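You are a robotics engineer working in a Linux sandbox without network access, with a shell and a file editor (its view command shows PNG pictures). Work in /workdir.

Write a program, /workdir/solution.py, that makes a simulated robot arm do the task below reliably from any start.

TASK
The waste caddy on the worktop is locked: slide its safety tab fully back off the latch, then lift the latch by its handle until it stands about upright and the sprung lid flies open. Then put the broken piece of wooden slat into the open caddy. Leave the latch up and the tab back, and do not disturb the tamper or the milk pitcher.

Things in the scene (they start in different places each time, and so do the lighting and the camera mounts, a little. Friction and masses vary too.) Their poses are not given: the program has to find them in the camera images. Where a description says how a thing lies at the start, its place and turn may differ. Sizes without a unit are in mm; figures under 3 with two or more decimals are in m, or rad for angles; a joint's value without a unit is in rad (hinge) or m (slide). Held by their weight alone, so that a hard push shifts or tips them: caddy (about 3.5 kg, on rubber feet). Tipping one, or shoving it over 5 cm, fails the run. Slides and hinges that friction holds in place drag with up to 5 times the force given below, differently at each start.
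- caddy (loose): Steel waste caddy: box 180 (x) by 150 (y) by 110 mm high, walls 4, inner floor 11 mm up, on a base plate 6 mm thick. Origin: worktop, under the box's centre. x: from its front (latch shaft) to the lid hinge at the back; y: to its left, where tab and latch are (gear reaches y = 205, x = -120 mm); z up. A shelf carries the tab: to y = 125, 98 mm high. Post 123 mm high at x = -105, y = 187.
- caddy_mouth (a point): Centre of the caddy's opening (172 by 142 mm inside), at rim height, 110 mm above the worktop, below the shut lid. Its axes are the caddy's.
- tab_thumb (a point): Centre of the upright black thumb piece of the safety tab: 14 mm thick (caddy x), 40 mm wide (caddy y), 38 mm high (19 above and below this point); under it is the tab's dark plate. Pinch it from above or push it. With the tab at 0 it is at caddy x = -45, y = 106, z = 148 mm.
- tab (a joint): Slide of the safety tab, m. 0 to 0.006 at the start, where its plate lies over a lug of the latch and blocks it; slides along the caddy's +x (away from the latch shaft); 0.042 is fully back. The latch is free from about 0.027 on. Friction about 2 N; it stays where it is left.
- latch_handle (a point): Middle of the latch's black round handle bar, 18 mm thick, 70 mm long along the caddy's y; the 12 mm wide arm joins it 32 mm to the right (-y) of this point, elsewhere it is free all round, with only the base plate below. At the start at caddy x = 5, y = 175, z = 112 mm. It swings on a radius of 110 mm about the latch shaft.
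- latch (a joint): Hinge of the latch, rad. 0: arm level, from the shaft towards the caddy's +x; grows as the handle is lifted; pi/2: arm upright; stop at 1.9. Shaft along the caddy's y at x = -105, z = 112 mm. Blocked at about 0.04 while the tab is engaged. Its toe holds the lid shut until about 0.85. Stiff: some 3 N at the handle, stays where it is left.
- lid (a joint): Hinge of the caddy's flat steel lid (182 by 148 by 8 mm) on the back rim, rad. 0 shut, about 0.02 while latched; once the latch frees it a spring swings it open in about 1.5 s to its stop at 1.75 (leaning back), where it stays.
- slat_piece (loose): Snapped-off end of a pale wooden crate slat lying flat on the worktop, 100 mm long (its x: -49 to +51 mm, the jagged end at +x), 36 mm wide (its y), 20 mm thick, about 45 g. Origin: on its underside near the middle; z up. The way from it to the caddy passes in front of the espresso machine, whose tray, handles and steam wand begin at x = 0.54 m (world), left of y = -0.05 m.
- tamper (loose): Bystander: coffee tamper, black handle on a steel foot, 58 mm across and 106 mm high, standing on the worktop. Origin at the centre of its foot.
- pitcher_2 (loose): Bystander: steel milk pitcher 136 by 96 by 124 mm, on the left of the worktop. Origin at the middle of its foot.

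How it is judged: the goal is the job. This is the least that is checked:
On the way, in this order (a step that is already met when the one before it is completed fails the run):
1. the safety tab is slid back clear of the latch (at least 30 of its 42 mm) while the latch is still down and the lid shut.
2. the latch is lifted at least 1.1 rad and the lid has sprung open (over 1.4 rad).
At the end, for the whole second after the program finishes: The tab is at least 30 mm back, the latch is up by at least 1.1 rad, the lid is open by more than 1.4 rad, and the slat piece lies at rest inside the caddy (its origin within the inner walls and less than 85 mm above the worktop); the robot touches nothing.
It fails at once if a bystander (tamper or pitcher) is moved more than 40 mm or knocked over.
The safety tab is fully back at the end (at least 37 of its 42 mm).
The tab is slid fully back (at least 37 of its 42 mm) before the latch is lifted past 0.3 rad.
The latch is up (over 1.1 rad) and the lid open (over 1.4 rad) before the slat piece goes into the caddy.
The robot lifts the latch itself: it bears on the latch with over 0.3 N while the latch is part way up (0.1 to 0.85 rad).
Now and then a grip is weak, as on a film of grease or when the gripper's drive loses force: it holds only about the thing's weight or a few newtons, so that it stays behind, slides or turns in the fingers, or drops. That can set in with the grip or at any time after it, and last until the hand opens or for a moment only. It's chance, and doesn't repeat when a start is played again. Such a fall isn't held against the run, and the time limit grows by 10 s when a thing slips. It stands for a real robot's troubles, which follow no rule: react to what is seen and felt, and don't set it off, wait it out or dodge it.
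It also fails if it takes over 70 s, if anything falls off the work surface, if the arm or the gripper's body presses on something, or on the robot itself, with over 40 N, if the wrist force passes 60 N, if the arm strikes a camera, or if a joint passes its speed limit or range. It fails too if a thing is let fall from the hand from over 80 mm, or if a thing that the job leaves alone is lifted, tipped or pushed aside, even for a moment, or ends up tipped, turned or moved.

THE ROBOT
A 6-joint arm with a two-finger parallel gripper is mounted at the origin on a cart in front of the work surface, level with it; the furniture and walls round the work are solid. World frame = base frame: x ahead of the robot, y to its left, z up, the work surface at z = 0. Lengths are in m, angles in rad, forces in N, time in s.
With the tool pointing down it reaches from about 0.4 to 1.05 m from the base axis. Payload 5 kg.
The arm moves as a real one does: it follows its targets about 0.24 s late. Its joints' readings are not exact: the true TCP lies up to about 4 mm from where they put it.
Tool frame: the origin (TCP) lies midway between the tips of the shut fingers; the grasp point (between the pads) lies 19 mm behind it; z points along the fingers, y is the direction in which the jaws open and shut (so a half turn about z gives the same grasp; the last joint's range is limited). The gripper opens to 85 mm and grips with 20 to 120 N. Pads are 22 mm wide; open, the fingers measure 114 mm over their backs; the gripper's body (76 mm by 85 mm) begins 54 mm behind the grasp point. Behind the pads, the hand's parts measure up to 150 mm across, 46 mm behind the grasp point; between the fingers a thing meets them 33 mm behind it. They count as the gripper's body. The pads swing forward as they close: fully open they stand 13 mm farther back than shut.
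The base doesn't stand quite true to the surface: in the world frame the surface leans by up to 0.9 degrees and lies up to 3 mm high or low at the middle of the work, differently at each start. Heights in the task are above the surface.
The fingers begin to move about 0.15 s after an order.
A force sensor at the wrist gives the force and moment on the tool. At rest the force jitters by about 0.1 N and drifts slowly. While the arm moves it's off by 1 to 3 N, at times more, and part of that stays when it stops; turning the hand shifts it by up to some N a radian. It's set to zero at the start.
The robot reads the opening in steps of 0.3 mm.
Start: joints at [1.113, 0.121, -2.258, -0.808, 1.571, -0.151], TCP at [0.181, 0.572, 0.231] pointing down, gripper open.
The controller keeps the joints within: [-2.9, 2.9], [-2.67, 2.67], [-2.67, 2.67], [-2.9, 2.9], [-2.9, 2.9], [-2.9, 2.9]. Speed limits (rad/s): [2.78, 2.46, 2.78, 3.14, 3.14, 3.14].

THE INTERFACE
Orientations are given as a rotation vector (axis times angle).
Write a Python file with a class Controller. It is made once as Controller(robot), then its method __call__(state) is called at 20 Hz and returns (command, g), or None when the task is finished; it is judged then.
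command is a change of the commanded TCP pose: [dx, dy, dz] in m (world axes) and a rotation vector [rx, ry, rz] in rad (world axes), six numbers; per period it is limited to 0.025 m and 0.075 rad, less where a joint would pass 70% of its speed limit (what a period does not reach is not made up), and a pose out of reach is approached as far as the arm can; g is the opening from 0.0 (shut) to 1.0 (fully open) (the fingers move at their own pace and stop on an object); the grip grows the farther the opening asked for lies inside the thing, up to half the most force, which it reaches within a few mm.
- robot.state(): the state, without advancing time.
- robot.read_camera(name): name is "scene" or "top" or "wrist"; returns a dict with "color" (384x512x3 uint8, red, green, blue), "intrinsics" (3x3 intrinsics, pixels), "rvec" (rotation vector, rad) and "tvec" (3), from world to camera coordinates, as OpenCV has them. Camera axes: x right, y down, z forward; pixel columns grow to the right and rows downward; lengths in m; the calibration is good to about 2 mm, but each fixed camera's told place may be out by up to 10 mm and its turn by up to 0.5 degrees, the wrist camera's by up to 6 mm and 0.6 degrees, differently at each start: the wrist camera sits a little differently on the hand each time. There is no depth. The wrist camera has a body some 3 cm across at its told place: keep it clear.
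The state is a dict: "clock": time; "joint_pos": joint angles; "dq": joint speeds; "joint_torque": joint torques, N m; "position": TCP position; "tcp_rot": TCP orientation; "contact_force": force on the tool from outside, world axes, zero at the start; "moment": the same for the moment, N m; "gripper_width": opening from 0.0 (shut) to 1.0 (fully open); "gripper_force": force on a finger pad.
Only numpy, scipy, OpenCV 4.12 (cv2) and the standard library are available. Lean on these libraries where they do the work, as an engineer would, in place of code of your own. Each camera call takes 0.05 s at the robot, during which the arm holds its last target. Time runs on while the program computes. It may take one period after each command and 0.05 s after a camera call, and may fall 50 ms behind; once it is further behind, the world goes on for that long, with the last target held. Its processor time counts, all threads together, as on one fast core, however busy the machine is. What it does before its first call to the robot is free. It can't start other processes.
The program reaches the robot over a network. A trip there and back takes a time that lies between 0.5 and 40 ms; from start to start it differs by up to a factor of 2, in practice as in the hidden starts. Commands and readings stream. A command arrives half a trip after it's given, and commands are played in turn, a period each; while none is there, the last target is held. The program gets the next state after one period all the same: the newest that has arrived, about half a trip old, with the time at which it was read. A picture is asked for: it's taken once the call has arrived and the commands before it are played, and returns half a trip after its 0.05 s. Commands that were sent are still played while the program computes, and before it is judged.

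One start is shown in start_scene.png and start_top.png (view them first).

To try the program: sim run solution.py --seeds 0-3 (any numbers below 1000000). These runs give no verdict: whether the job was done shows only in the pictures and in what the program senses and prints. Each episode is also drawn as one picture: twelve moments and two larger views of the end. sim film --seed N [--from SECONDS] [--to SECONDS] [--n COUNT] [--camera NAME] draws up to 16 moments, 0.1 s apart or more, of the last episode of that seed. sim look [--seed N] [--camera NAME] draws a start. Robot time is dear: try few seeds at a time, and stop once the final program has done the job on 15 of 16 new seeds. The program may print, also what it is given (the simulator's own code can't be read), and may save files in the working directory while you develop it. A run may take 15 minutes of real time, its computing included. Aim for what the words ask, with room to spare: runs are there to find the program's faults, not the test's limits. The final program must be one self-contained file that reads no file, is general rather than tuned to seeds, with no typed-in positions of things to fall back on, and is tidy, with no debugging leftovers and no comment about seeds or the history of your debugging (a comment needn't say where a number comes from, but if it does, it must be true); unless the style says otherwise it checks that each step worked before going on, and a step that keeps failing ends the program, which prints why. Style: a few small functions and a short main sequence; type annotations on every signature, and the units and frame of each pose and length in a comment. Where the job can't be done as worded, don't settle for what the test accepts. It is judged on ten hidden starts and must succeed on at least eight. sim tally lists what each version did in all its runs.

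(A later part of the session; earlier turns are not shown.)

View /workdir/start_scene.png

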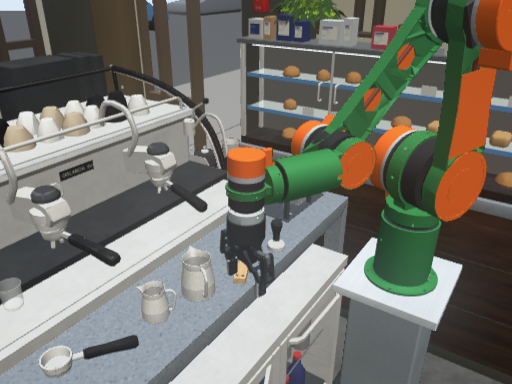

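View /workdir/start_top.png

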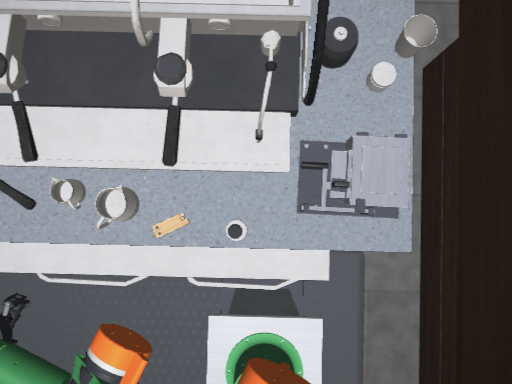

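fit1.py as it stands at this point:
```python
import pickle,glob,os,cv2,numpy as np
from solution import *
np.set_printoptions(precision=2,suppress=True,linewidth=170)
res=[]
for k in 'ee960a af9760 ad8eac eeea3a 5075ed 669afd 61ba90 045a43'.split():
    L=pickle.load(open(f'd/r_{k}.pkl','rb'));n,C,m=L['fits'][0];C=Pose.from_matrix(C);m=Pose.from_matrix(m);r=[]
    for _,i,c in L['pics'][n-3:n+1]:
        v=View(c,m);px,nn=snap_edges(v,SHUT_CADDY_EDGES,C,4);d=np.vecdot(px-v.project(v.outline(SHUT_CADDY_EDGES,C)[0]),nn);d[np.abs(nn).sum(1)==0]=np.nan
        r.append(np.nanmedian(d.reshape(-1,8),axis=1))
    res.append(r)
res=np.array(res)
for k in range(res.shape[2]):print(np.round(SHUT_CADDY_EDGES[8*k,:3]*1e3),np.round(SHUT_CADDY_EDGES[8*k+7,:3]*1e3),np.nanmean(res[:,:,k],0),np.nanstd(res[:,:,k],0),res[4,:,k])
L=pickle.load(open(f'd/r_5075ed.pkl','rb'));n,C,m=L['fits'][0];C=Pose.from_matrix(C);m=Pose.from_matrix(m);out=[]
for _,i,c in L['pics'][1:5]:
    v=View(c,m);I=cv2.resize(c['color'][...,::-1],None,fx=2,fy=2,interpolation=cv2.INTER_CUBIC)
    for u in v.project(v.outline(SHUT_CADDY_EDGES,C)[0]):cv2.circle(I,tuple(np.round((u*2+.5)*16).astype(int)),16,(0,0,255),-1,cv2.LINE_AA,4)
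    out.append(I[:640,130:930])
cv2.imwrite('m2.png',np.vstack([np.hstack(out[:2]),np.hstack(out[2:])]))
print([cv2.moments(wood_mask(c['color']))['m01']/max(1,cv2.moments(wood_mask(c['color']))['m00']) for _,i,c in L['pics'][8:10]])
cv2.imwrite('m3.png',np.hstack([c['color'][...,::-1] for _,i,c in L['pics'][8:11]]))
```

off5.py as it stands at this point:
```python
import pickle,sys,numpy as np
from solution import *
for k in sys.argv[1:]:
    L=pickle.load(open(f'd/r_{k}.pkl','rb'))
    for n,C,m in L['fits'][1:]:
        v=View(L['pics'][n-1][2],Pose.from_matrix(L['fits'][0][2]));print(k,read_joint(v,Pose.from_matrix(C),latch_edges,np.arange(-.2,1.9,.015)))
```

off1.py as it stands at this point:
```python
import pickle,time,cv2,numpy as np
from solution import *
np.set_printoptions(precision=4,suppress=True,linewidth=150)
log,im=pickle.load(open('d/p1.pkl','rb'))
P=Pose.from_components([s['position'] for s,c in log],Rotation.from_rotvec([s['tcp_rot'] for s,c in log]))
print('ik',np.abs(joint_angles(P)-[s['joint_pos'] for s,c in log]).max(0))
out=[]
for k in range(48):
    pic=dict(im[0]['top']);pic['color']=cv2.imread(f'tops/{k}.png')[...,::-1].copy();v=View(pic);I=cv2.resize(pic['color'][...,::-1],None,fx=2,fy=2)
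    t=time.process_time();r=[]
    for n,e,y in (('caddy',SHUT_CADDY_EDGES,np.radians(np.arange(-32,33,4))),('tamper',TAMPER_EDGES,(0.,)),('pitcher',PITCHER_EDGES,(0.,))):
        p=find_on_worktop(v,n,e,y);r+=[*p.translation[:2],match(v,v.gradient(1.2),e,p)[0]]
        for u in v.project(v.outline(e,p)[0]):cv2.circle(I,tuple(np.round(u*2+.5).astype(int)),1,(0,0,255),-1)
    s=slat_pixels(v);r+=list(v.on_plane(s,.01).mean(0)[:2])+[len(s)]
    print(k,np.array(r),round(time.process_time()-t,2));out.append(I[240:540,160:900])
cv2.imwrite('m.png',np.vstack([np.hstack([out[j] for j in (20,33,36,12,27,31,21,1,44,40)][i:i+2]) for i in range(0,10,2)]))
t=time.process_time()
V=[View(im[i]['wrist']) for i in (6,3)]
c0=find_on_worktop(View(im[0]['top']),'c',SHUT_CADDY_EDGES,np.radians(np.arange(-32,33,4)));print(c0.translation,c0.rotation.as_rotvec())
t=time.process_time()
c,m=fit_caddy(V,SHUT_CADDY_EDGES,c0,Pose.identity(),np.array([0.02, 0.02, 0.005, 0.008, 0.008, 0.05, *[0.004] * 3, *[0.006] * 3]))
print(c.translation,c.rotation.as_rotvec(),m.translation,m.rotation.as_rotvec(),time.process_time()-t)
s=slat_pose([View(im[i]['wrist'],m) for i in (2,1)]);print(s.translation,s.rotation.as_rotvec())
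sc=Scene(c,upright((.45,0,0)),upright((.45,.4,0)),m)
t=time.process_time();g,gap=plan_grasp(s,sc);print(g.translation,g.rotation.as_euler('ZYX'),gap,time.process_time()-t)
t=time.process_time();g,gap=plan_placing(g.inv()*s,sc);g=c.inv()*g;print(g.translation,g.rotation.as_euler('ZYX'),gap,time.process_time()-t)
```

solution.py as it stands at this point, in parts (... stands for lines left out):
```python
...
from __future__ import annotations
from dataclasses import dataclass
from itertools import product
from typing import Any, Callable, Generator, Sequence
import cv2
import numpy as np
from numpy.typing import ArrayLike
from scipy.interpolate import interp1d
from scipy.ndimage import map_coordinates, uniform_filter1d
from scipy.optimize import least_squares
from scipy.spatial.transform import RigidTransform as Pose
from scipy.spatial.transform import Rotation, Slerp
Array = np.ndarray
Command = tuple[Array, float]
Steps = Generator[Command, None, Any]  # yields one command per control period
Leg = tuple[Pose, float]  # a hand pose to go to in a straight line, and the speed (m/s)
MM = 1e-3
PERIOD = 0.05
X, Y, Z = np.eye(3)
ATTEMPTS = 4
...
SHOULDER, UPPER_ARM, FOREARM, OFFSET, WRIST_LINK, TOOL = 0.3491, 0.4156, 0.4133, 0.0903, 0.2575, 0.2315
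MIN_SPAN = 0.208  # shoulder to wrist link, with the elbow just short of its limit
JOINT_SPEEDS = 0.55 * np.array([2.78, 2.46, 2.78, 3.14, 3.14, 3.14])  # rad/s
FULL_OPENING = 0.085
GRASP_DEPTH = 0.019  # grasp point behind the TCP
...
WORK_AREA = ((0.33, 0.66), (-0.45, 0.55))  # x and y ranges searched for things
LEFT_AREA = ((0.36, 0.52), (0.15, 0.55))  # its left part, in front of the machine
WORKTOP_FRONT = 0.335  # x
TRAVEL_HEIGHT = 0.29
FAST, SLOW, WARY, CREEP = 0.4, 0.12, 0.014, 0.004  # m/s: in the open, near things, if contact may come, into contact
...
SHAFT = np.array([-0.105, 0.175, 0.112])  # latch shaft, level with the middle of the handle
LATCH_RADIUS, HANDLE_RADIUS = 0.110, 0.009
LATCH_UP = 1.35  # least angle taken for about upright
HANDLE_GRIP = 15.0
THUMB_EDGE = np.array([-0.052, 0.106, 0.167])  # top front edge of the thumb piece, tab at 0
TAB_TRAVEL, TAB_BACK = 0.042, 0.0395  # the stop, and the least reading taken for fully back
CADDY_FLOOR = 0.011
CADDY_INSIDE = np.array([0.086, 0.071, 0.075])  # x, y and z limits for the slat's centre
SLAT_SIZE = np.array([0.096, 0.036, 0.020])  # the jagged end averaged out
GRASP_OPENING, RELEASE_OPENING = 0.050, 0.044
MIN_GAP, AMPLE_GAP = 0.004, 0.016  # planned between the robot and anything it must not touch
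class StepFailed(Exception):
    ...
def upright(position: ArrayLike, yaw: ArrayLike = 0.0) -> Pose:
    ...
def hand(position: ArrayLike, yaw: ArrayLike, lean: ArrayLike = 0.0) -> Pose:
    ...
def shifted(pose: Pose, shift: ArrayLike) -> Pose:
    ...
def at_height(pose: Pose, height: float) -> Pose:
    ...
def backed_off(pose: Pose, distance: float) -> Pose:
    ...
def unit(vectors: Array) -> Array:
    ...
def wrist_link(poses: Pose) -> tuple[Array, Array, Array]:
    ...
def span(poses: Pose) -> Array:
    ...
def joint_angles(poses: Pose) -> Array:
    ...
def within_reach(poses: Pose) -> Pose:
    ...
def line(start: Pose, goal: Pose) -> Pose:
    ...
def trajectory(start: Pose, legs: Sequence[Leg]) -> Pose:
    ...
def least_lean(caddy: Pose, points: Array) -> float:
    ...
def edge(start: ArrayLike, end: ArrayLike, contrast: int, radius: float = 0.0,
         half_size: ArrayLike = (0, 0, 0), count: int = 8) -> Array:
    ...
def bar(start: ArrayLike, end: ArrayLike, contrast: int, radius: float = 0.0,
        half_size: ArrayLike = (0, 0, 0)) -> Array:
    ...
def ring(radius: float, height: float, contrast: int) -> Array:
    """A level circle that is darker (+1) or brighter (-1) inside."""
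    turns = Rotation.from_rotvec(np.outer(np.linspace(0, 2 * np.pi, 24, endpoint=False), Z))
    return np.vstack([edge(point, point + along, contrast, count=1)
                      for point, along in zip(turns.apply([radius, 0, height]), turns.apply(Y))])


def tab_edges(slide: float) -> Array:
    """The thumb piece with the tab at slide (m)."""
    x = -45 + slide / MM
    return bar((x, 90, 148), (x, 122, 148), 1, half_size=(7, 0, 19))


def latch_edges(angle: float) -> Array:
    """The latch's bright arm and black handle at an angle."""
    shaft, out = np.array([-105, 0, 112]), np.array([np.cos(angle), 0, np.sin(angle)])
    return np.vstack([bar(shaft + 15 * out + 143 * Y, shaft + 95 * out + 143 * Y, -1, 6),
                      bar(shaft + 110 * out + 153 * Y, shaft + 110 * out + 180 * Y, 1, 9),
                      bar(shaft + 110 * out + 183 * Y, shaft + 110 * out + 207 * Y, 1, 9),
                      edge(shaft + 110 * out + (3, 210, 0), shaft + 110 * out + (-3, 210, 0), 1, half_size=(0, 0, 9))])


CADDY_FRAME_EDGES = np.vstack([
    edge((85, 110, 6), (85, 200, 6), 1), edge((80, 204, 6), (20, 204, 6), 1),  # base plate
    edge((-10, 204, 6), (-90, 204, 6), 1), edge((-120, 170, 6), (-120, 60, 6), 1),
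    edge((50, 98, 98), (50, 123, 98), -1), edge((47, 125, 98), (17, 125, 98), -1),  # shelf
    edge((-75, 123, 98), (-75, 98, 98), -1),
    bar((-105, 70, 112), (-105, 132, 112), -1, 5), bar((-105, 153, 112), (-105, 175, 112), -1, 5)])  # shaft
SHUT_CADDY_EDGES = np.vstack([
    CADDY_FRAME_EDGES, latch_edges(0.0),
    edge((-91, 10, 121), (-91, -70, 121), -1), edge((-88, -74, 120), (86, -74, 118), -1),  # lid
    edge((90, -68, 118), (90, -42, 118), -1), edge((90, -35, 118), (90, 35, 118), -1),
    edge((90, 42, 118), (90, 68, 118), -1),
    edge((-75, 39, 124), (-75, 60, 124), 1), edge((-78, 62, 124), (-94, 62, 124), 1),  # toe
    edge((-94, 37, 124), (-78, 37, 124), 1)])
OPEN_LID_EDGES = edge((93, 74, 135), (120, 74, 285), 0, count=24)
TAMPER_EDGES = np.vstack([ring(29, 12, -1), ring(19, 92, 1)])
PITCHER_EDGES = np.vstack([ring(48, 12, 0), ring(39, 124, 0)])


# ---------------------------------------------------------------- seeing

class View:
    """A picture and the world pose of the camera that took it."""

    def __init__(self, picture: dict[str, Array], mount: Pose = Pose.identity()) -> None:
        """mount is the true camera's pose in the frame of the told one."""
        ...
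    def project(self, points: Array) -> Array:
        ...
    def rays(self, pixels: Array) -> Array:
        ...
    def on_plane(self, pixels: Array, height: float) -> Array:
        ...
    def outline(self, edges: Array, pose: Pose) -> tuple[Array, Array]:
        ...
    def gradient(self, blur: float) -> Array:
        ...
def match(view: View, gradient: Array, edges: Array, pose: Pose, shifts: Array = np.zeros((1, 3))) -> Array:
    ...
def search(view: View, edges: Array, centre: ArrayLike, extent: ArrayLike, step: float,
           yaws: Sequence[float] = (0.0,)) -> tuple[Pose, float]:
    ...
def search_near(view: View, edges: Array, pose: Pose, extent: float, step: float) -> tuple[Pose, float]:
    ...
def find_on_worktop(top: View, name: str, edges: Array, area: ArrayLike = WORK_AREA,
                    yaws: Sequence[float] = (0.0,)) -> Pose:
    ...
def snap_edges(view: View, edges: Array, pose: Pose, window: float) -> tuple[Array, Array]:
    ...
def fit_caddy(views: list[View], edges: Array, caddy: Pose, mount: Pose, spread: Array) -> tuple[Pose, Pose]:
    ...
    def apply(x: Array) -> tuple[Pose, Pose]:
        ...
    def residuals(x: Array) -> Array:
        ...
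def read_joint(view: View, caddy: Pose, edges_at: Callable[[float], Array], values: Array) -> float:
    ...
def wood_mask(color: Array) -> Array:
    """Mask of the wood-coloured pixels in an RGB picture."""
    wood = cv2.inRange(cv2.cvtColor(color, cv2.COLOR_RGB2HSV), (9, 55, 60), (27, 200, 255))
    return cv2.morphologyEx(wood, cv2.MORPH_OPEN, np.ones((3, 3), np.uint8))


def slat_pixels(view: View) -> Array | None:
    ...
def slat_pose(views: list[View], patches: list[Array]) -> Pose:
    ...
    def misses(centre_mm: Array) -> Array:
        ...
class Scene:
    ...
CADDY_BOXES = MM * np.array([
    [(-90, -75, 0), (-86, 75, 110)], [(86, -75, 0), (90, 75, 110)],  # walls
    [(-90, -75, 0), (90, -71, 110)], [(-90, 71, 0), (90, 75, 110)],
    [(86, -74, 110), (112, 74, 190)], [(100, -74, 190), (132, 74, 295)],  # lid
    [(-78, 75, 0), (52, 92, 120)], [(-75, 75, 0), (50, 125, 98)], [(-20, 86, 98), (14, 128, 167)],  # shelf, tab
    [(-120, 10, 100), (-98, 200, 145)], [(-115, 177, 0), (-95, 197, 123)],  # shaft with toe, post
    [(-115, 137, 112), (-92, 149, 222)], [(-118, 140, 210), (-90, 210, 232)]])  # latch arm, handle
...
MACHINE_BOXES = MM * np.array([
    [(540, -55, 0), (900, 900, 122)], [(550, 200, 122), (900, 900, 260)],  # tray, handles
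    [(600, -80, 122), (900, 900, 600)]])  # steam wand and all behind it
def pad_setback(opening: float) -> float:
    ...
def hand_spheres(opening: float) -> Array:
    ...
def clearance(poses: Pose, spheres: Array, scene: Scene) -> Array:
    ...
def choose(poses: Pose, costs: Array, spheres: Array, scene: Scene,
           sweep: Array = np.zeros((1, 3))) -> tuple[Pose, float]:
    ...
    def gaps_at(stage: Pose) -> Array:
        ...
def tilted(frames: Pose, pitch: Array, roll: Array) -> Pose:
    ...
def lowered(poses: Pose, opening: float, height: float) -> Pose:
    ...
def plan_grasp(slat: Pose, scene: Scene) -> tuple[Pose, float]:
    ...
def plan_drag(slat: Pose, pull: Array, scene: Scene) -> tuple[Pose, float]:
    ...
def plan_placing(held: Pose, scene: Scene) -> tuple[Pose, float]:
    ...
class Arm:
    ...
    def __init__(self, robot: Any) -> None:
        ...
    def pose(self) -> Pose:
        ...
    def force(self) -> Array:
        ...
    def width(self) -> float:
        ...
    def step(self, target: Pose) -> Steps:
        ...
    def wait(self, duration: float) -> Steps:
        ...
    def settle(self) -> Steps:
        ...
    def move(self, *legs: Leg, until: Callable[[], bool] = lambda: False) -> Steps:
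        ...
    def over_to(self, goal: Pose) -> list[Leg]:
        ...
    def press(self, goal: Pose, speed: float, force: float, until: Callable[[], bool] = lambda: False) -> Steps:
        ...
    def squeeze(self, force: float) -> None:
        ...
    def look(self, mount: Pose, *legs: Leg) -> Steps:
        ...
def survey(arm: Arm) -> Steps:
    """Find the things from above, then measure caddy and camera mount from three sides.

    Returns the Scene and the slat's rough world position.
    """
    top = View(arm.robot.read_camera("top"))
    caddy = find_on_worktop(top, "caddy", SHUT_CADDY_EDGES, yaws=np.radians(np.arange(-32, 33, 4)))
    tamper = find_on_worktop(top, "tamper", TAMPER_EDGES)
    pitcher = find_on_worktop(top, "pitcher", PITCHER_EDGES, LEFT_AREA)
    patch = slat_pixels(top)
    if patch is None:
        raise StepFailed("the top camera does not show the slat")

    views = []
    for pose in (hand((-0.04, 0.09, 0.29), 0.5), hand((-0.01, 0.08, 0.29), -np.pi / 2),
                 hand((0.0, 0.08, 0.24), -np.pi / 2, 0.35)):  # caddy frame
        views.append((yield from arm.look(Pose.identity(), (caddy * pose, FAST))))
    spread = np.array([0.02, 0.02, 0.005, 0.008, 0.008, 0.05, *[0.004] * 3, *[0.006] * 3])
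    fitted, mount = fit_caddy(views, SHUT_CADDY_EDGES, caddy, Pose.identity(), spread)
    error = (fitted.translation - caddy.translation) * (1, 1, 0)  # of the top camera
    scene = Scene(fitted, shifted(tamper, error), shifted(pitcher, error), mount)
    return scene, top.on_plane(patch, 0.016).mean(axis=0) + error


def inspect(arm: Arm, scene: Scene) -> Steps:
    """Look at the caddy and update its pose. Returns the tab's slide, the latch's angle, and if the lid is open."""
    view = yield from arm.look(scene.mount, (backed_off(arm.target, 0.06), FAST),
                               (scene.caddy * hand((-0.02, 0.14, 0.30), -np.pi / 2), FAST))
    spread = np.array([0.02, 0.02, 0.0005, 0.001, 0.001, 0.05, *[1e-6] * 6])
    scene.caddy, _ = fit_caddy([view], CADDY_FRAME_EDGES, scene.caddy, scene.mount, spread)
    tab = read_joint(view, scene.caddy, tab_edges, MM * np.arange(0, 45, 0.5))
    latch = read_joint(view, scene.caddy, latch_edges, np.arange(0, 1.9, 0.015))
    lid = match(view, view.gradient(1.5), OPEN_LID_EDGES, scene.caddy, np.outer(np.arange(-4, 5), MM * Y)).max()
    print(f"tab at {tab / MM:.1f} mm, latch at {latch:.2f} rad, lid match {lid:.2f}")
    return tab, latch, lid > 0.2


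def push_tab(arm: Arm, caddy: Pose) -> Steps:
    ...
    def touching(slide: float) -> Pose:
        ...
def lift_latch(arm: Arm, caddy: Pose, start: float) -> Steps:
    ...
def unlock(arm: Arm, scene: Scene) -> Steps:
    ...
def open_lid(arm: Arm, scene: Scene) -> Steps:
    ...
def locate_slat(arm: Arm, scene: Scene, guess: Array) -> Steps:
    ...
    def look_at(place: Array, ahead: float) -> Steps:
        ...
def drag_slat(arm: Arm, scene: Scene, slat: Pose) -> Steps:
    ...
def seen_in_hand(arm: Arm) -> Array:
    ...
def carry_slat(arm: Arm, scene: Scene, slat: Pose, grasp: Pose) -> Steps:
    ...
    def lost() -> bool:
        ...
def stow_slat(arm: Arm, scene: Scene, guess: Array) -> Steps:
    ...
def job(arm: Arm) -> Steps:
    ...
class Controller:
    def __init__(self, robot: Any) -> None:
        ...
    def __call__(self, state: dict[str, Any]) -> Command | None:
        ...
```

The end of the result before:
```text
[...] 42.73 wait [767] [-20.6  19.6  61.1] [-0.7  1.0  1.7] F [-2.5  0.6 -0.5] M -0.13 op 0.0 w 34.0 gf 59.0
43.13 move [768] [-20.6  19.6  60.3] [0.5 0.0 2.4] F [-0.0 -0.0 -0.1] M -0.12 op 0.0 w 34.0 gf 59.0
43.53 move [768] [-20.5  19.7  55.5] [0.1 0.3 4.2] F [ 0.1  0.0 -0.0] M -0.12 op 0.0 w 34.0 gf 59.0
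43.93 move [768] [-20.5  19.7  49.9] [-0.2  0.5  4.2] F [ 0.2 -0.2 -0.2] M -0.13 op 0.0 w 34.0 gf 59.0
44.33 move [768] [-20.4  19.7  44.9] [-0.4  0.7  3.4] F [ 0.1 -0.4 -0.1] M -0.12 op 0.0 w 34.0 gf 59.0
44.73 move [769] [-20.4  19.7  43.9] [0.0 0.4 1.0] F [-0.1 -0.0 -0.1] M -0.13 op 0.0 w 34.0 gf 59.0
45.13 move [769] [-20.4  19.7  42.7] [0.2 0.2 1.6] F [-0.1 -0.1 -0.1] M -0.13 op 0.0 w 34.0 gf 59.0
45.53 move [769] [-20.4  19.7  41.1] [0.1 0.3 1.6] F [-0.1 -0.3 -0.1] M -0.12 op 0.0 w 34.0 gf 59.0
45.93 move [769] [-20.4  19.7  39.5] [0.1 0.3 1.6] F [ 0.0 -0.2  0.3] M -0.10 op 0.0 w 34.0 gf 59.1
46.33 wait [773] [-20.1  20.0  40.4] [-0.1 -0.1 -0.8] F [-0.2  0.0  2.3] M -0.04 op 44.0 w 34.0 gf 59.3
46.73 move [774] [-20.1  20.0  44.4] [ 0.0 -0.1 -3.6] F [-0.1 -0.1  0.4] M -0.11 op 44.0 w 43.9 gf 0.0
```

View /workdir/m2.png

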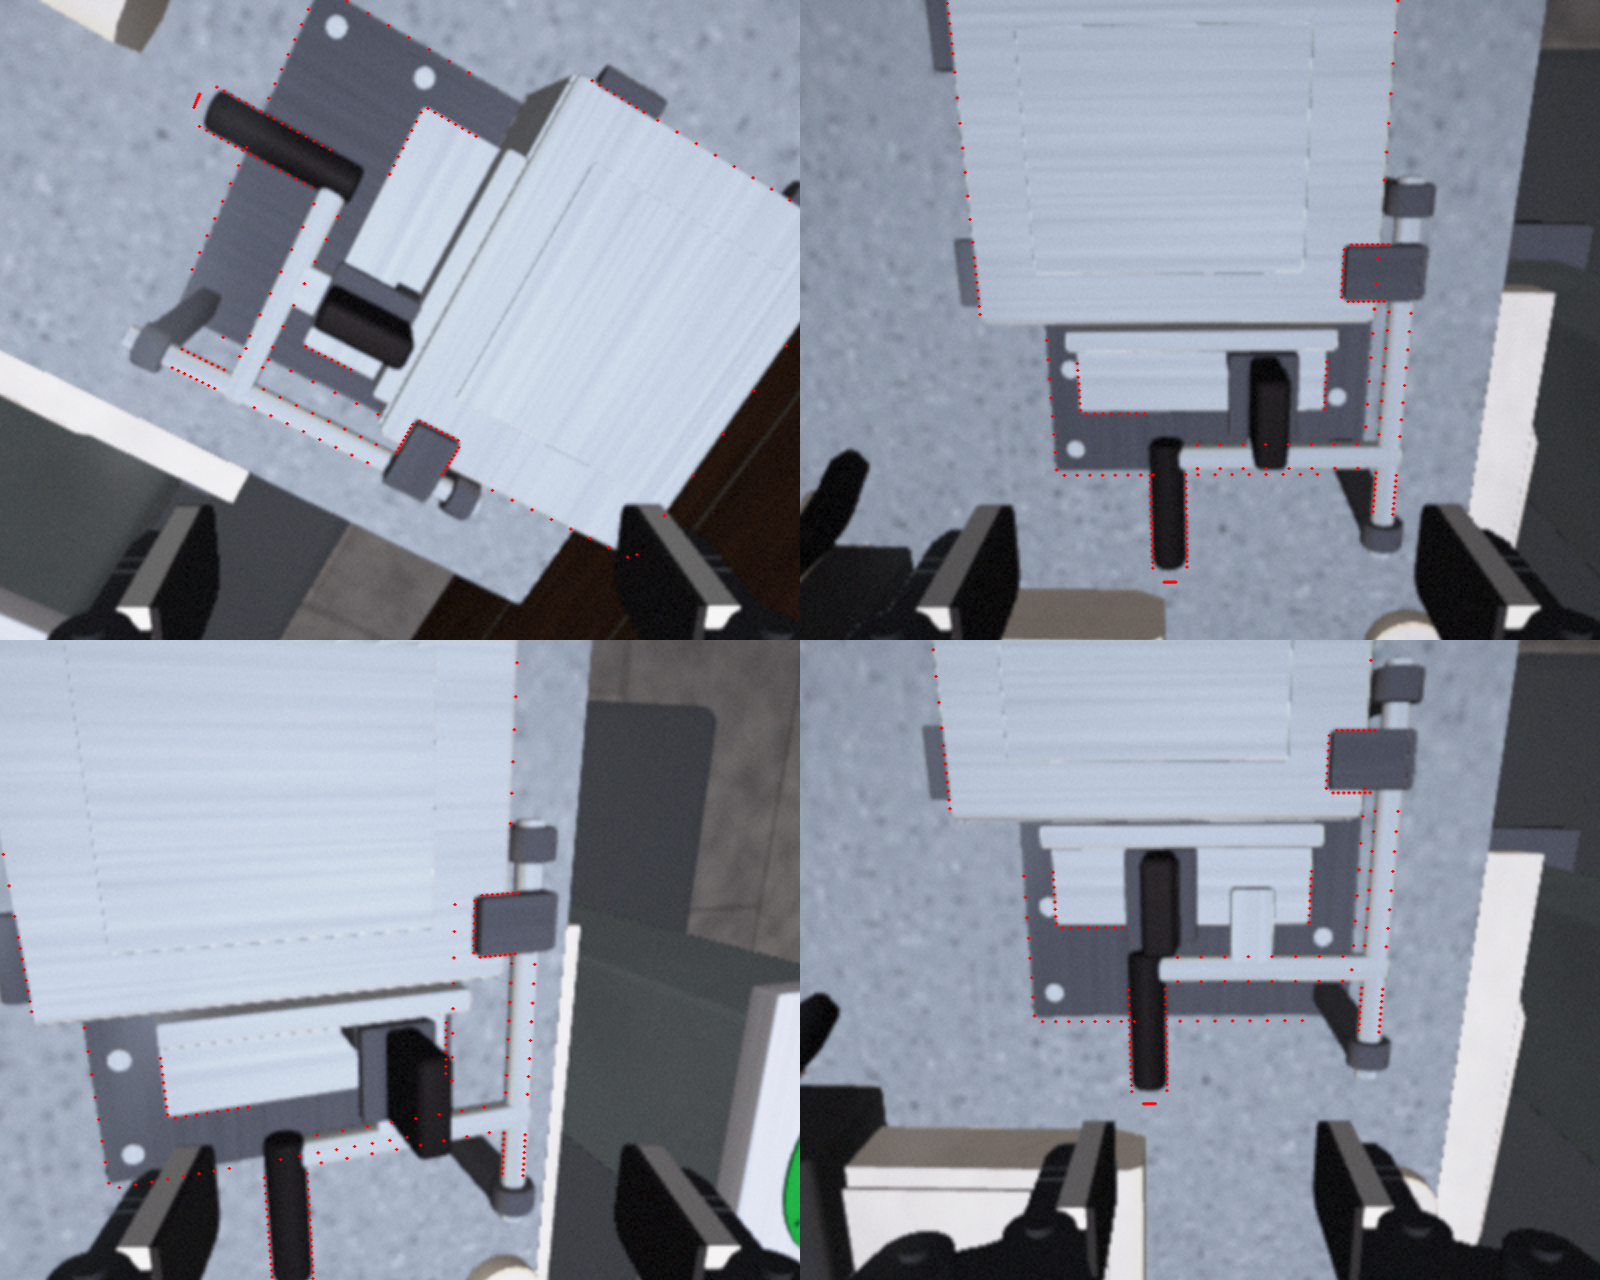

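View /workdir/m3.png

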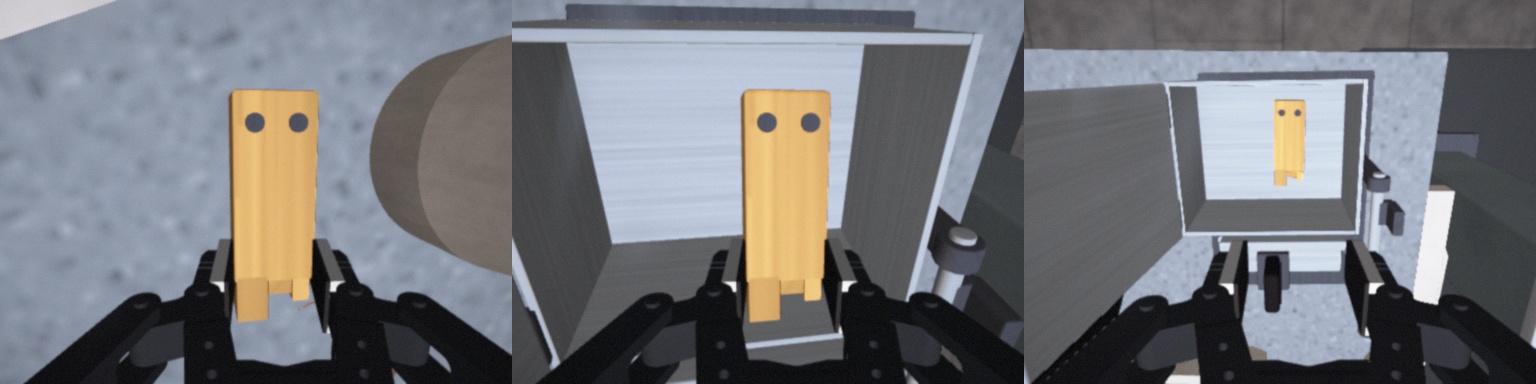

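```bash
cd /workdir; cat > fit2.py <<'E'
import pickle,cv2,numpy as np
from solution import *
np.set_printoptions(precision=2,suppress=True,linewidth=170)
D=dict(px1=85,px0=-120,py=204,sx0=-75,sx1=50,lx0=-91,lx1=90,lz=119,tx=-75,ty0=37,ty1=62,tz=124,b1x=71,b1y=191,b2x=71,b2y=135,b3x=-100,b3y=160,br=5.5,he=206,f=0.)
def model(d):
    g=type('o',(),d)
    def bolt(x,y):
        r=ring(g.br,8,-1)[::3].copy();r[:,:2]+=np.array([x,y])*MM;return r
    return np.vstack([edge((g.px1,110,6),(g.px1,200,6),1),edge((80,g.py,6),(20,g.py,6),1),edge((-10,g.py,6),(-90,g.py,6),1),edge((g.px0,170,6),(g.px0,60,6),1),
    edge((g.sx1,98,98),(g.sx1,123,98),-1),edge((47,125,98),(17,125,98),-1),edge((g.sx0,123,98),(g.sx0,98,98),-1),
    bolt(g.b1x,g.b1y),bolt(g.b2x,g.b2y),bolt(g.b3x,g.b3y),
    bar((5,153,112),(5,180,112),1,8.7),bar((5,183,112),(5,203,112),1,8.7),edge((8,g.he,112),(2,g.he,112),1,half_size=(0,0,9)),
    edge((g.lx0,10,g.lz+2),(g.lx0,-70,g.lz+2),-1),edge((-88,-74,g.lz+2),(86,-74,g.lz),-1),edge((g.lx1,-68,g.lz),(g.lx1,-42,g.lz),-1),edge((g.lx1,-35,g.lz),(g.lx1,35,g.lz),-1),edge((g.lx1,42,g.lz),(g.lx1,68,g.lz),-1),
    edge((86,74,g.lz),(-10,74,g.lz+1),-1),
    edge((g.tx,39,g.tz),(g.tx,60,g.tz),1),edge((-78,g.ty1,g.tz),(-94,g.ty1,g.tz),1),edge((-94,g.ty0,g.tz),(-78,g.ty0,g.tz),1)])
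S=[]
for k in 'ee960a af9760 ad8eac eeea3a 5075ed 669afd 61ba90 045a43'.split():
    L=pickle.load(open(f'd/r_{k}.pkl','rb'));n,C,m=L['fits'][0]
    S.append((Pose.from_matrix(C),Pose.from_matrix(m),[View(c) for _,i,c in L['pics'][n-3:n+1]]))
nd=len(D);x=np.zeros(nd+12*len(S));d0=np.array(list(D.values()))
def poses(x,k):
    p=x[nd+12*k:nd+12*k+12]*1e-3;f=lambda a:Pose.from_components(a[:3],Rotation.from_rotvec(a[3:]*3))
    C,m=S[k][0]*f(p[:6]),S[k][1]*f(p[6:])
    for v in S[k][2]:v.camera=v.told*m
    return C,m
from scipy.sparse import lil_matrix
for w in (5,4,3,2):
    E=model(dict(zip(D,d0+x[:nd])));M=[]
    for k in range(len(S)):
        C,m=poses(x,k);M.append([snap_edges(v,E,C,w) for v in S[k][2]])
    def res(x):
        E=model(dict(zip(D,d0+x[:nd])));r=[]
        for k in range(len(S)):
            C,m=poses(x,k)
            r+=[np.arcsinh(np.vecdot(v.project(v.outline(E,C)[0])-p,n)/(w/8)) for v,(p,n) in zip(S[k][2],M[k])]+[m.translation/.003,m.rotation.as_rotvec()/.004,C.rotation.as_rotvec()[:2]/.005]
        return np.concatenate(r+[x[:nd]/4])
    N=4*len(E)+8;J=lil_matrix((N*len(S)+nd,len(x)));J[:,:nd]=1
    for k in range(len(S)):J[N*k:N*k+N,nd+12*k:nd+12*k+12]=1
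    s=least_squares(res,x,jac_sparsity=J,max_nfev=12,x_scale='jac',tr_options=dict(atol=1e-10,btol=1e-10,maxiter=3000));x=s.x
    print(w,s.cost,{k:round(float(v),1) for k,v in zip(D,d0+x[:nd])})
for k in range(len(S)):
    C,m=poses(x,k);print(C.translation*1e3,C.rotation.as_rotvec()*1e3,m.translation*1e3,m.rotation.as_rotvec()*1e3)
r=s.fun[:-nd].reshape(len(S),N)[:,:-8].reshape(len(S),4,-1,8);r=np.sinh(r)*w/8;r[r==0]=np.nan
for k in range(r.shape[2]):print(np.round(E[8*k,:3]*1e3),np.nanmedian(r[:,:,k],axis=(0,2)),np.mean(np.isfinite(r[:,:,k]),axis=(0,2)))
E
OMP_NUM_THREADS=1 python3 fit2.py 2>/dev/null
cat > col.py <<'E'
import pickle,glob,cv2,numpy as np
from solution import *
S=[];
for k in range(48):
    im=cv2.imread(f'tops/{k}.png')[...,::-1].copy();h=cv2.cvtColor(im,cv2.COLOR_RGB2HSV);m=wood_mask(im);m[:,330:]=0;m[:175]=0;m[260:]=0;m[:,:150]=0
    m=cv2.erode(m,np.ones((3,3)));p=h[m>0];S.append([*np.percentile(p[:,0],[2,98]),*np.percentile(p[:,1],[5,50,99]),np.median(p[:,2])])
S=np.array(S);print(S.min(0),S.max(0))
for k in 'ee960a af9760 ad8eac eeea3a 5075ed 669afd 61ba90 045a43'.split():
    L=pickle.load(open(f'd/r_{k}.pkl','rb'))
    for n,i,c in L['pics'][6:]:
        m=wood_mask(c['color']);h=cv2.cvtColor(c['color'],cv2.COLOR_RGB2HSV);nn,l,st,_=cv2.connectedComponentsWithStats(m)
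        print(k,[(int(st[j,4]),*map(int,np.percentile(h[l==j][:,1],[10,50,99])),int(np.median(h[l==j][:,2]))) for j in range(1,nn) if st[j,4]>150])
E
python3 col.py
```

```text
5 992.5873161468631 {'px1': 84.9, 'px0': -119.6, 'py': 202.4, 'sx0': -74.7, 'sx1': 49.8, 'lx0': -91.4, 'lx1': 89.3, 'lz': 117.2, 'tx': -74.5, 'ty0': 38.0, 'ty1': 62.6, 'tz': 126.3, 'b1x': 70.3, 'b1y': 185.9, 'b2x': 70.3, 'b2y': 130.7, 'b3x': -103.5, 'b3y': 157.9, 'br': 5.3, 'he': 204.2, 'f': 0.0}
4 1109.1913263103838 {'px1': 84.9, 'px0': -119.6, 'py': 202.5, 'sx0': -74.7, 'sx1': 49.8, 'lx0': -91.4, 'lx1': 89.4, 'lz': 117.2, 'tx': -74.5, 'ty0': 38.0, 'ty1': 62.7, 'tz': 126.2, 'b1x': 70.2, 'b1y': 185.9, 'b2x': 70.3, 'b2y': 130.7, 'b3x': -103.4, 'b3y': 158.5, 'br': 5.9, 'he': 204.2, 'f': 0.0}
3 1370.1877524926826 {'px1': 84.9, 'px0': -119.6, 'py': 202.5, 'sx0': -74.7, 'sx1': 49.8, 'lx0': -91.4, 'lx1': 89.4, 'lz': 117.2, 'tx': -74.5, 'ty0': 38.0, 'ty1': 62.7, 'tz': 126.3, 'b1x': 70.2, 'b1y': 185.8, 'b2x': 70.2, 'b2y': 130.7, 'b3x': -101.6, 'b3y': 158.9, 'br': 5.9, 'he': 204.2, 'f': 0.0}
2 2234.502273286572 {'px1': 84.8, 'px0': -119.7, 'py': 202.4, 'sx0': -74.8, 'sx1': 49.8, 'lx0': -91.4, 'lx1': 89.3, 'lz': 117.3, 'tx': -74.5, 'ty0': 38.0, 'ty1': 62.7, 'tz': 126.4, 'b1x': 70.2, 'b1y': 185.8, 'b2x': 70.2, 'b2y': 130.6, 'b3x': -103.1, 'b3y': 158.2, 'br': 5.9, 'he': 204.2, 'f': 0.0}
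[ 486.82 -277.92   -1.16] [   8.32    1.67 -100.5 ] [-3.43 -5.08  1.25] [0.91 8.82 2.49]
[ 515.7  -284.38    2.38] [ -8.33  -7.76 -52.32] [-0.85 -0.98  4.98] [-0.16  6.27 -2.65]
[ 546.76 -318.37   -0.6 ] [ -5.9   12.76 129.17] [-2.9  -2.95  2.59] [-6.86 -0.03 -2.55]
[ 559.22 -288.91    2.76] [-6.39 -6.59 50.21] [-1.3  -1.52  2.57] [ 4.56  4.64 -0.72]
[ 540.91 -303.35    0.84] [-4.14 12.11 15.5 ] [-3.27 -1.72 -1.24] [-9.24  4.    0.27]
[ 545.29 -304.74   -2.04] [ -2.15  10.47 -92.88] [-0.22 -5.71  0.18] [-1.96  0.34 -6.83]
[ 566.87 -288.86   -0.48] [ -7.46 -11.69  72.38] [-0.47 -4.35  1.85] [ 1.7  -1.05  3.73]
[ 517.03 -298.64   -6.46] [  8.5    1.33 -16.82] [ 1.21  1.71 -3.63] [-1.36 -4.23  1.08]
[ 85. 110.   6.] [ 0.01  0.01 -0.11  0.01] [0.91 1.   0.97 1.  ]
[ 80. 202.   6.] [0.   0.03 0.19 0.01] [0.95 0.98 0.56 0.89]
[-10. 202.   6.] [ 0.   -0.2  -0.09  0.02] [0.88 0.52 0.19 1.  ]
[-120.  170.    6.] [ 0.17 -0.01 -0.02 -0.19] [0.84 0.62 0.2  0.73]
[50. 98. 98.] [-0.17  0.2  -0.17  0.21] [1.   0.95 1.   0.92]
[ 47. 125.  98.] [-0.21 -0.02 -0.01 -0.01] [1. 1. 1. 1.]
[-75. 123.  98.] [-0.    0.02  0.2   0.  ] [1.   0.98 0.42 1.  ]
[ 76. 186.   8.] [ 0.01  0.01 -0.    0.  ] [1. 1. 1. 1.]
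[ 76. 131.   8.] [ 0.01  0.03  0.   -0.  ] [1.   0.95 1.   0.7 ]
[-96. 159.   8.] [-0.48 -0.2   0.01 -0.33] [0.06 0.06 0.23 0.11]
[  5. 153. 112.] [0.  0.  0.4 0. ] [1. 1. 1. 1.]
[  5. 180. 112.] [-0.02  0.2   0.01 -0.  ] [1. 1. 1. 1.]
[  5. 183. 112.] [0.2  0.   0.4  0.01] [1. 1. 1. 1.]
[  5. 203. 112.] [0.   0.19 0.18 0.2 ] [1. 1. 1. 1.]
[  8. 204. 112.] [-0.36  0.19  0.2   0.01] [1. 1. 1. 1.]
[-91.  10. 119.] [-0.01  0.2  -0.17  0.01] [0.89 0.78 0.73 0.14]
[-88. -74. 119.] [0.02 1.45  nan  nan] [0.86 0.05 0.   0.  ]
[ 89. -68. 117.] [-0.02 -0.01  0.07   nan] [1.   0.58 0.16 0.  ]
[ 89. -35. 117.] [-0.01  0.19 -0.03  0.11] [1.   1.   0.97 0.5 ]
[ 89.  42. 117.] [0.   0.01 0.18 0.02] [1. 1. 1. 1.]
[ 86.  74. 117.] [ 0.74  0.03  0.05 -0.21] [0.91 0.97 1.   0.98]
[-74.  39. 126.] [-0.02  0.16 -0.83  0.18] [1. 1. 1. 1.]
[-78.  63. 126.] [-0.02  0.02 -0.18  0.64] [1. 1. 1. 1.]
[-94.  38. 126.] [-0.4   0.15 -0.04  0.17] [0.69 1.   1.   1.  ]
[ 14.   15.   70.5  72.   75.  172. ] [ 18.  22. 101. 103. 106. 233.]
ee960a [(2545, 120, 137, 145, 201)]
ee960a [(2976, 120, 135, 142, 208)]
ee960a [(17450, 136, 140, 149, 186)]
ee960a [(17447, 135, 139, 147, 190)]
ee960a [(17399, 136, 140, 149, 182)]
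ee960a [(2481, 117, 128, 139, 230)]
ee960a [(3024, 118, 131, 139, 223)]
af9760 [(2424, 124, 139, 147, 188)]
af9760 [(3019, 129, 141, 147, 178)]
af9760 [(2454, 123, 139, 146, 188)]
af9760 [(3004, 126, 141, 148, 177)]
af9760 [(2400, 121, 139, 146, 191)]
af9760 [(2932, 124, 141, 148, 178)]
af9760 [(17246, 137, 141, 151, 182)]
af9760 [(17366, 135, 139, 149, 193)]
af9760 [(17276, 137, 141, 151, 179)]
af9760 [(2582, 118, 133, 141, 218)]
af9760 [(3177, 120, 135, 142, 211)]
ad8eac [(2329, 112, 127, 133, 213)]
ad8eac [(2830, 115, 128, 134, 213)]
ad8eac [(2352, 113, 128, 134, 207)]
ad8eac [(2851, 112, 129, 135, 208)]
ad8eac [(18990, 129, 138, 145, 209)]
ad8eac [(19128, 115, 129, 141, 232)]
ad8eac [(2364, 94, 103, 116, 246)]
ad8eac [(2981, 99, 108, 120, 243)]
eeea3a [(2481, 117, 141, 148, 175)]
eeea3a [(2815, 118, 142, 149, 173)]
eeea3a [(17589, 140, 146, 153, 183)]
eeea3a [(17539, 139, 145, 152, 193)]
eeea3a [(2437, 113, 138, 145, 179)]
eeea3a [(3000, 114, 137, 143, 192)]
5075ed [(2353, 114, 126, 143, 226)]
5075ed [(2756, 114, 129, 135, 216)]
5075ed [(17641, 122, 127, 148, 225)]
5075ed [(17694, 117, 123, 147, 231)]
5075ed [(2408, 102, 113, 125, 241)]
5075ed [(2826, 106, 116, 127, 238)]
669afd [(2324, 109, 126, 136, 197)]
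669afd [(2756, 115, 126, 132, 197)]
669afd [(17017, 130, 136, 147, 177)]
669afd [(17278, 123, 131, 143, 205)]
669afd [(2352, 102, 112, 125, 234)]
669afd [(2878, 104, 117, 123, 228)]
61ba90 [(2246, 115, 128, 138, 233)]
61ba90 [(2742, 117, 129, 136, 232)]
61ba90 [(17258, 131, 136, 152, 221)]
61ba90 [(17387, 127, 131, 151, 230)]
61ba90 [(2394, 109, 117, 132, 245)]
61ba90 [(2916, 100, 109, 119, 249)]
045a43 [(2250, 115, 126, 138, 238)]
045a43 [(2752, 113, 123, 131, 241)]
045a43 [(15930, 127, 132, 146, 232)]
045a43 [(15880, 127, 131, 145, 233)]
045a43 [(2263, 96, 103, 126, 252)]
045a43 [(2767, 102, 110, 120, 249)]
```

```bash
cd /workdir; python3 - <<'E'
s=open('solution.py').read()
def rep(a,b):
    global s
    assert a in s,a
    s=s.replace(a,b)
a=s.index('def ring(');b=s.index('def tab_edges')
s=s[:a]+'''def ring(centre: ArrayLike, radius: float, contrast: int, count: int = 24) -> Array:
    """A level circle that is darker (+1) or brighter (-1) inside."""
    turns = Rotation.from_rotvec(np.outer(np.linspace(0, 2 * np.pi, count, endpoint=False), Z))
    return np.vstack([edge(point, point + along, contrast, count=1)
                      for point, along in zip(centre + turns.apply(radius * X), turns.apply(Y))])


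'''+s[b:]
a=s.index('def latch_edges');b=s.index('# ---------------------------------------------------------------- seeing')
s=s[:a]+'''def handle_edges(angle: float) -> Array:
    """Sides and free end of the black handle with the latch at an angle."""
    axis = np.array([-105 + 110 * np.cos(angle), 0, 112 + 110 * np.sin(angle)])
    return np.vstack([bar(axis + 153 * Y, axis + 177 * Y, 1, 8.7), bar(axis + 180 * Y, axis + 203 * Y, 1, 8.7),
                      edge(axis + (3, 204.2, 0), axis + (-3, 204.2, 0), 1, half_size=(0, 0, 9))])


CADDY_FRAME_EDGES = np.vstack([
    edge((85, 110, 6), (85, 200, 6), 1), edge((80, 202.5, 6), (20, 202.5, 6), 1),  # base plate
    edge((-10, 202.5, 6), (-90, 202.5, 6), 1), edge((-119.7, 170, 6), (-119.7, 60, 6), 1),
    ring((70.2, 185.8, 8), 5.9, -1, 8), ring((70.2, 130.6, 8), 5.9, -1, 8),  # its bolts
    edge((49.8, 98, 98), (49.8, 123, 98), -1), edge((47, 125, 98), (17, 125, 98), -1),  # shelf
    edge((-74.8, 123, 98), (-74.8, 98, 98), -1)])
SHUT_CADDY_EDGES = np.vstack([
    CADDY_FRAME_EDGES, handle_edges(0.0),
    edge((-91.4, 10, 119), (-91.4, -70, 119), -1), edge((-88, -74, 119), (86, -74, 117), -1),  # lid
    edge((89.3, -68, 117), (89.3, 68, 117), -1, count=24), edge((86, 74, 117), (-10, 74, 118), -1),
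    edge((-74.5, 39, 126), (-74.5, 60, 126), 1), edge((-78, 62.7, 126), (-94, 62.7, 126), 1),  # toe
    edge((-94, 38, 126), (-78, 38, 126), 1)])
OPEN_LID_EDGES = edge((93, 74, 135), (120, 74, 285), 0, count=24)
TAMPER_EDGES = np.vstack([ring((0, 0, 12), 29, -1), ring((0, 0, 92), 19, 1)])
PITCHER_EDGES = np.vstack([ring((0, 0, 12), 48, 0), ring((0, 0, 124), 39, 0)])


'''+s[b:]
rep("latch_edges","handle_edges")
rep("hand((-0.01, 0.08, 0.29), -np.pi / 2)","hand((-0.01, 0.12, 0.29), -np.pi / 2)")
rep("hand((0.0, 0.08, 0.24), -np.pi / 2, 0.35)","hand((0.0, 0.12, 0.24), -np.pi / 2, 0.35)")
rep('''    wood = cv2.inRange(cv2.cvtColor(color, cv2.COLOR_RGB2HSV), (9, 55, 60), (27, 200, 255))
''','''    wood = cv2.inRange(cv2.cvtColor(color, cv2.COLOR_RGB2HSV), (9, 55, 60), (27, 200, 255))
    wood[cv2.subtract(color[..., 0], color[..., 2]) < 36] = 0  # steel under warm light
''')
rep('''    print(f"tab at {tab / MM:.1f} mm, latch at {latch:.2f} rad, lid match {lid:.2f}")
    return tab, latch, lid > 0.2''','''    lid_open = lid > 0.2
    print(f"tab at {tab / MM:.1f} mm, latch at {latch:.2f} rad, lid {'open' if lid_open else 'not open'}")
    return tab, latch, lid_open''')
open('solution.py','w').write(s)
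E
cat > off6.py <<'E'
import pickle,cv2,numpy as np
from solution import *
np.set_printoptions(precision=3,suppress=True,linewidth=170)
log,im=pickle.load(open('d/p1.pkl','rb'));R=[]
for k in range(48):
    pic=dict(im[0]['top']);pic['color']=cv2.imread(f'tops/{k}.png')[...,::-1].copy();v=View(pic);r=[]
    for e,a,y in ((SHUT_CADDY_EDGES,WORK_AREA,np.radians(np.arange(-32,33,4))),(TAMPER_EDGES,WORK_AREA,(0.,)),(PITCHER_EDGES,LEFT_AREA,(0.,))):
        p=find_on_worktop(v,'',e,a,y);r+=[*p.translation[:2],p.rotation.as_rotvec()[2],match(v,v.gradient(1.2),e,p)[0]]
    R.append(r+[len(slat_pixels(v))])
R=np.array(R);print(R.min(0),R.max(0),sep='\n')
for k in 'ee960a af9760 ad8eac eeea3a 5075ed 669afd 61ba90 045a43'.split():
    L=pickle.load(open(f'd/r_{k}.pkl','rb'));top=View(L['pics'][0][2])
    c0=find_on_worktop(top,'',SHUT_CADDY_EDGES,yaws=np.radians(np.arange(-32,33,4)))
    C,m=fit_caddy([View(c) for _,_,c in L['pics'][1:4]],SHUT_CADDY_EDGES,c0,Pose.identity(),np.array([0.02, 0.02, 0.005, 0.008, 0.008, 0.05, *[0.004] * 3, *[0.006] * 3]))
    print(k,C.translation*1e3,m.translation*1e3,len(slat_pixels(top)),end=' ')
    for i in (4,5):
        v=View(L['pics'][i][2],m);C2,_=fit_caddy([v],CADDY_FRAME_EDGES,C,m,np.array([0.02, 0.02, 0.0005, 0.001, 0.001, 0.05, *[1e-6] * 6]))
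        print(np.round((C.inv()*C2).translation*1e3,1),'%.2f %.3f %.1f'%(match(v,v.gradient(1.),CADDY_FRAME_EDGES,C2)[0],read_joint(v,C2,handle_edges,np.arange(-.2,1.9,.015)),1e3*read_joint(v,C2,tab_edges,MM*np.arange(0,45,.5))),end=' ')
    print()
E
python3 off6.py
```

```text
[  0.479  -0.328  -0.14    0.498   0.373  -0.003   0.      0.617   0.436   0.401   0.      0.408 371.   ]
[  0.587  -0.231   0.209   0.759   0.498   0.191   0.      0.806   0.49    0.449   0.      0.806 441.   ]
ee960a [ 486.763 -277.945   -1.127] [-2.986 -4.984  1.284] 425 [ 0.1 -0.2 -0. ] 0.77 0.010 42.0 [-0.3 -0.   0. ] 0.82 1.570 42.0 
af9760 [ 515.582 -284.5      2.69 ] [-0.519 -0.896  4.859] 390 [-0.3  0.1 -0.1] 0.82 0.010 42.0 [-0.7  0.7 -0.1] 0.88 1.570 42.0 
ad8eac [ 546.778 -318.447   -0.33 ] [-2.537 -2.691  2.542] 402 [ 0.1 -0.1 -0. ] 0.80 0.010 42.0 [ 1.2  0.2 -0.1] 0.85 1.615 42.0 
eeea3a [ 559.155 -288.851    2.596] [-1.323 -1.869  2.567] 402 [ 0.1 -0.2 -0. ] 0.78 0.010 42.0 [ 0.7  0.1 -0.1] 0.83 1.570 42.0 
5075ed [ 540.898 -303.497    1.197] [-2.938 -1.543 -1.35 ] 397 [-0.2 -0.1  0. ] 0.80 0.010 42.0 [-0.3  0.  -0. ] 0.85 1.570 42.0 
669afd [ 545.266 -304.889   -1.814] [ 0.109 -5.532  0.091] 412 [-0.4 -0.1 -0. ] 0.77 0.010 42.5 [-0.4 -0.2 -0.1] 0.83 1.570 42.0 
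61ba90 [ 566.912 -288.864   -0.286] [-0.499 -4.368  1.784] 407 [ 0.  -0.  -0.1] 0.82 0.010 42.0 [ 0.5  0.2 -0.1] 0.87 1.600 42.0 
045a43 [ 517.104 -298.77    -6.193] [ 1.176  1.81  -3.814] 405 [-0.2 -0.1  0. ] 0.80 0.010 42.5 [-0.1 -0.2  0.1] 0.85 1.570 42.5
```

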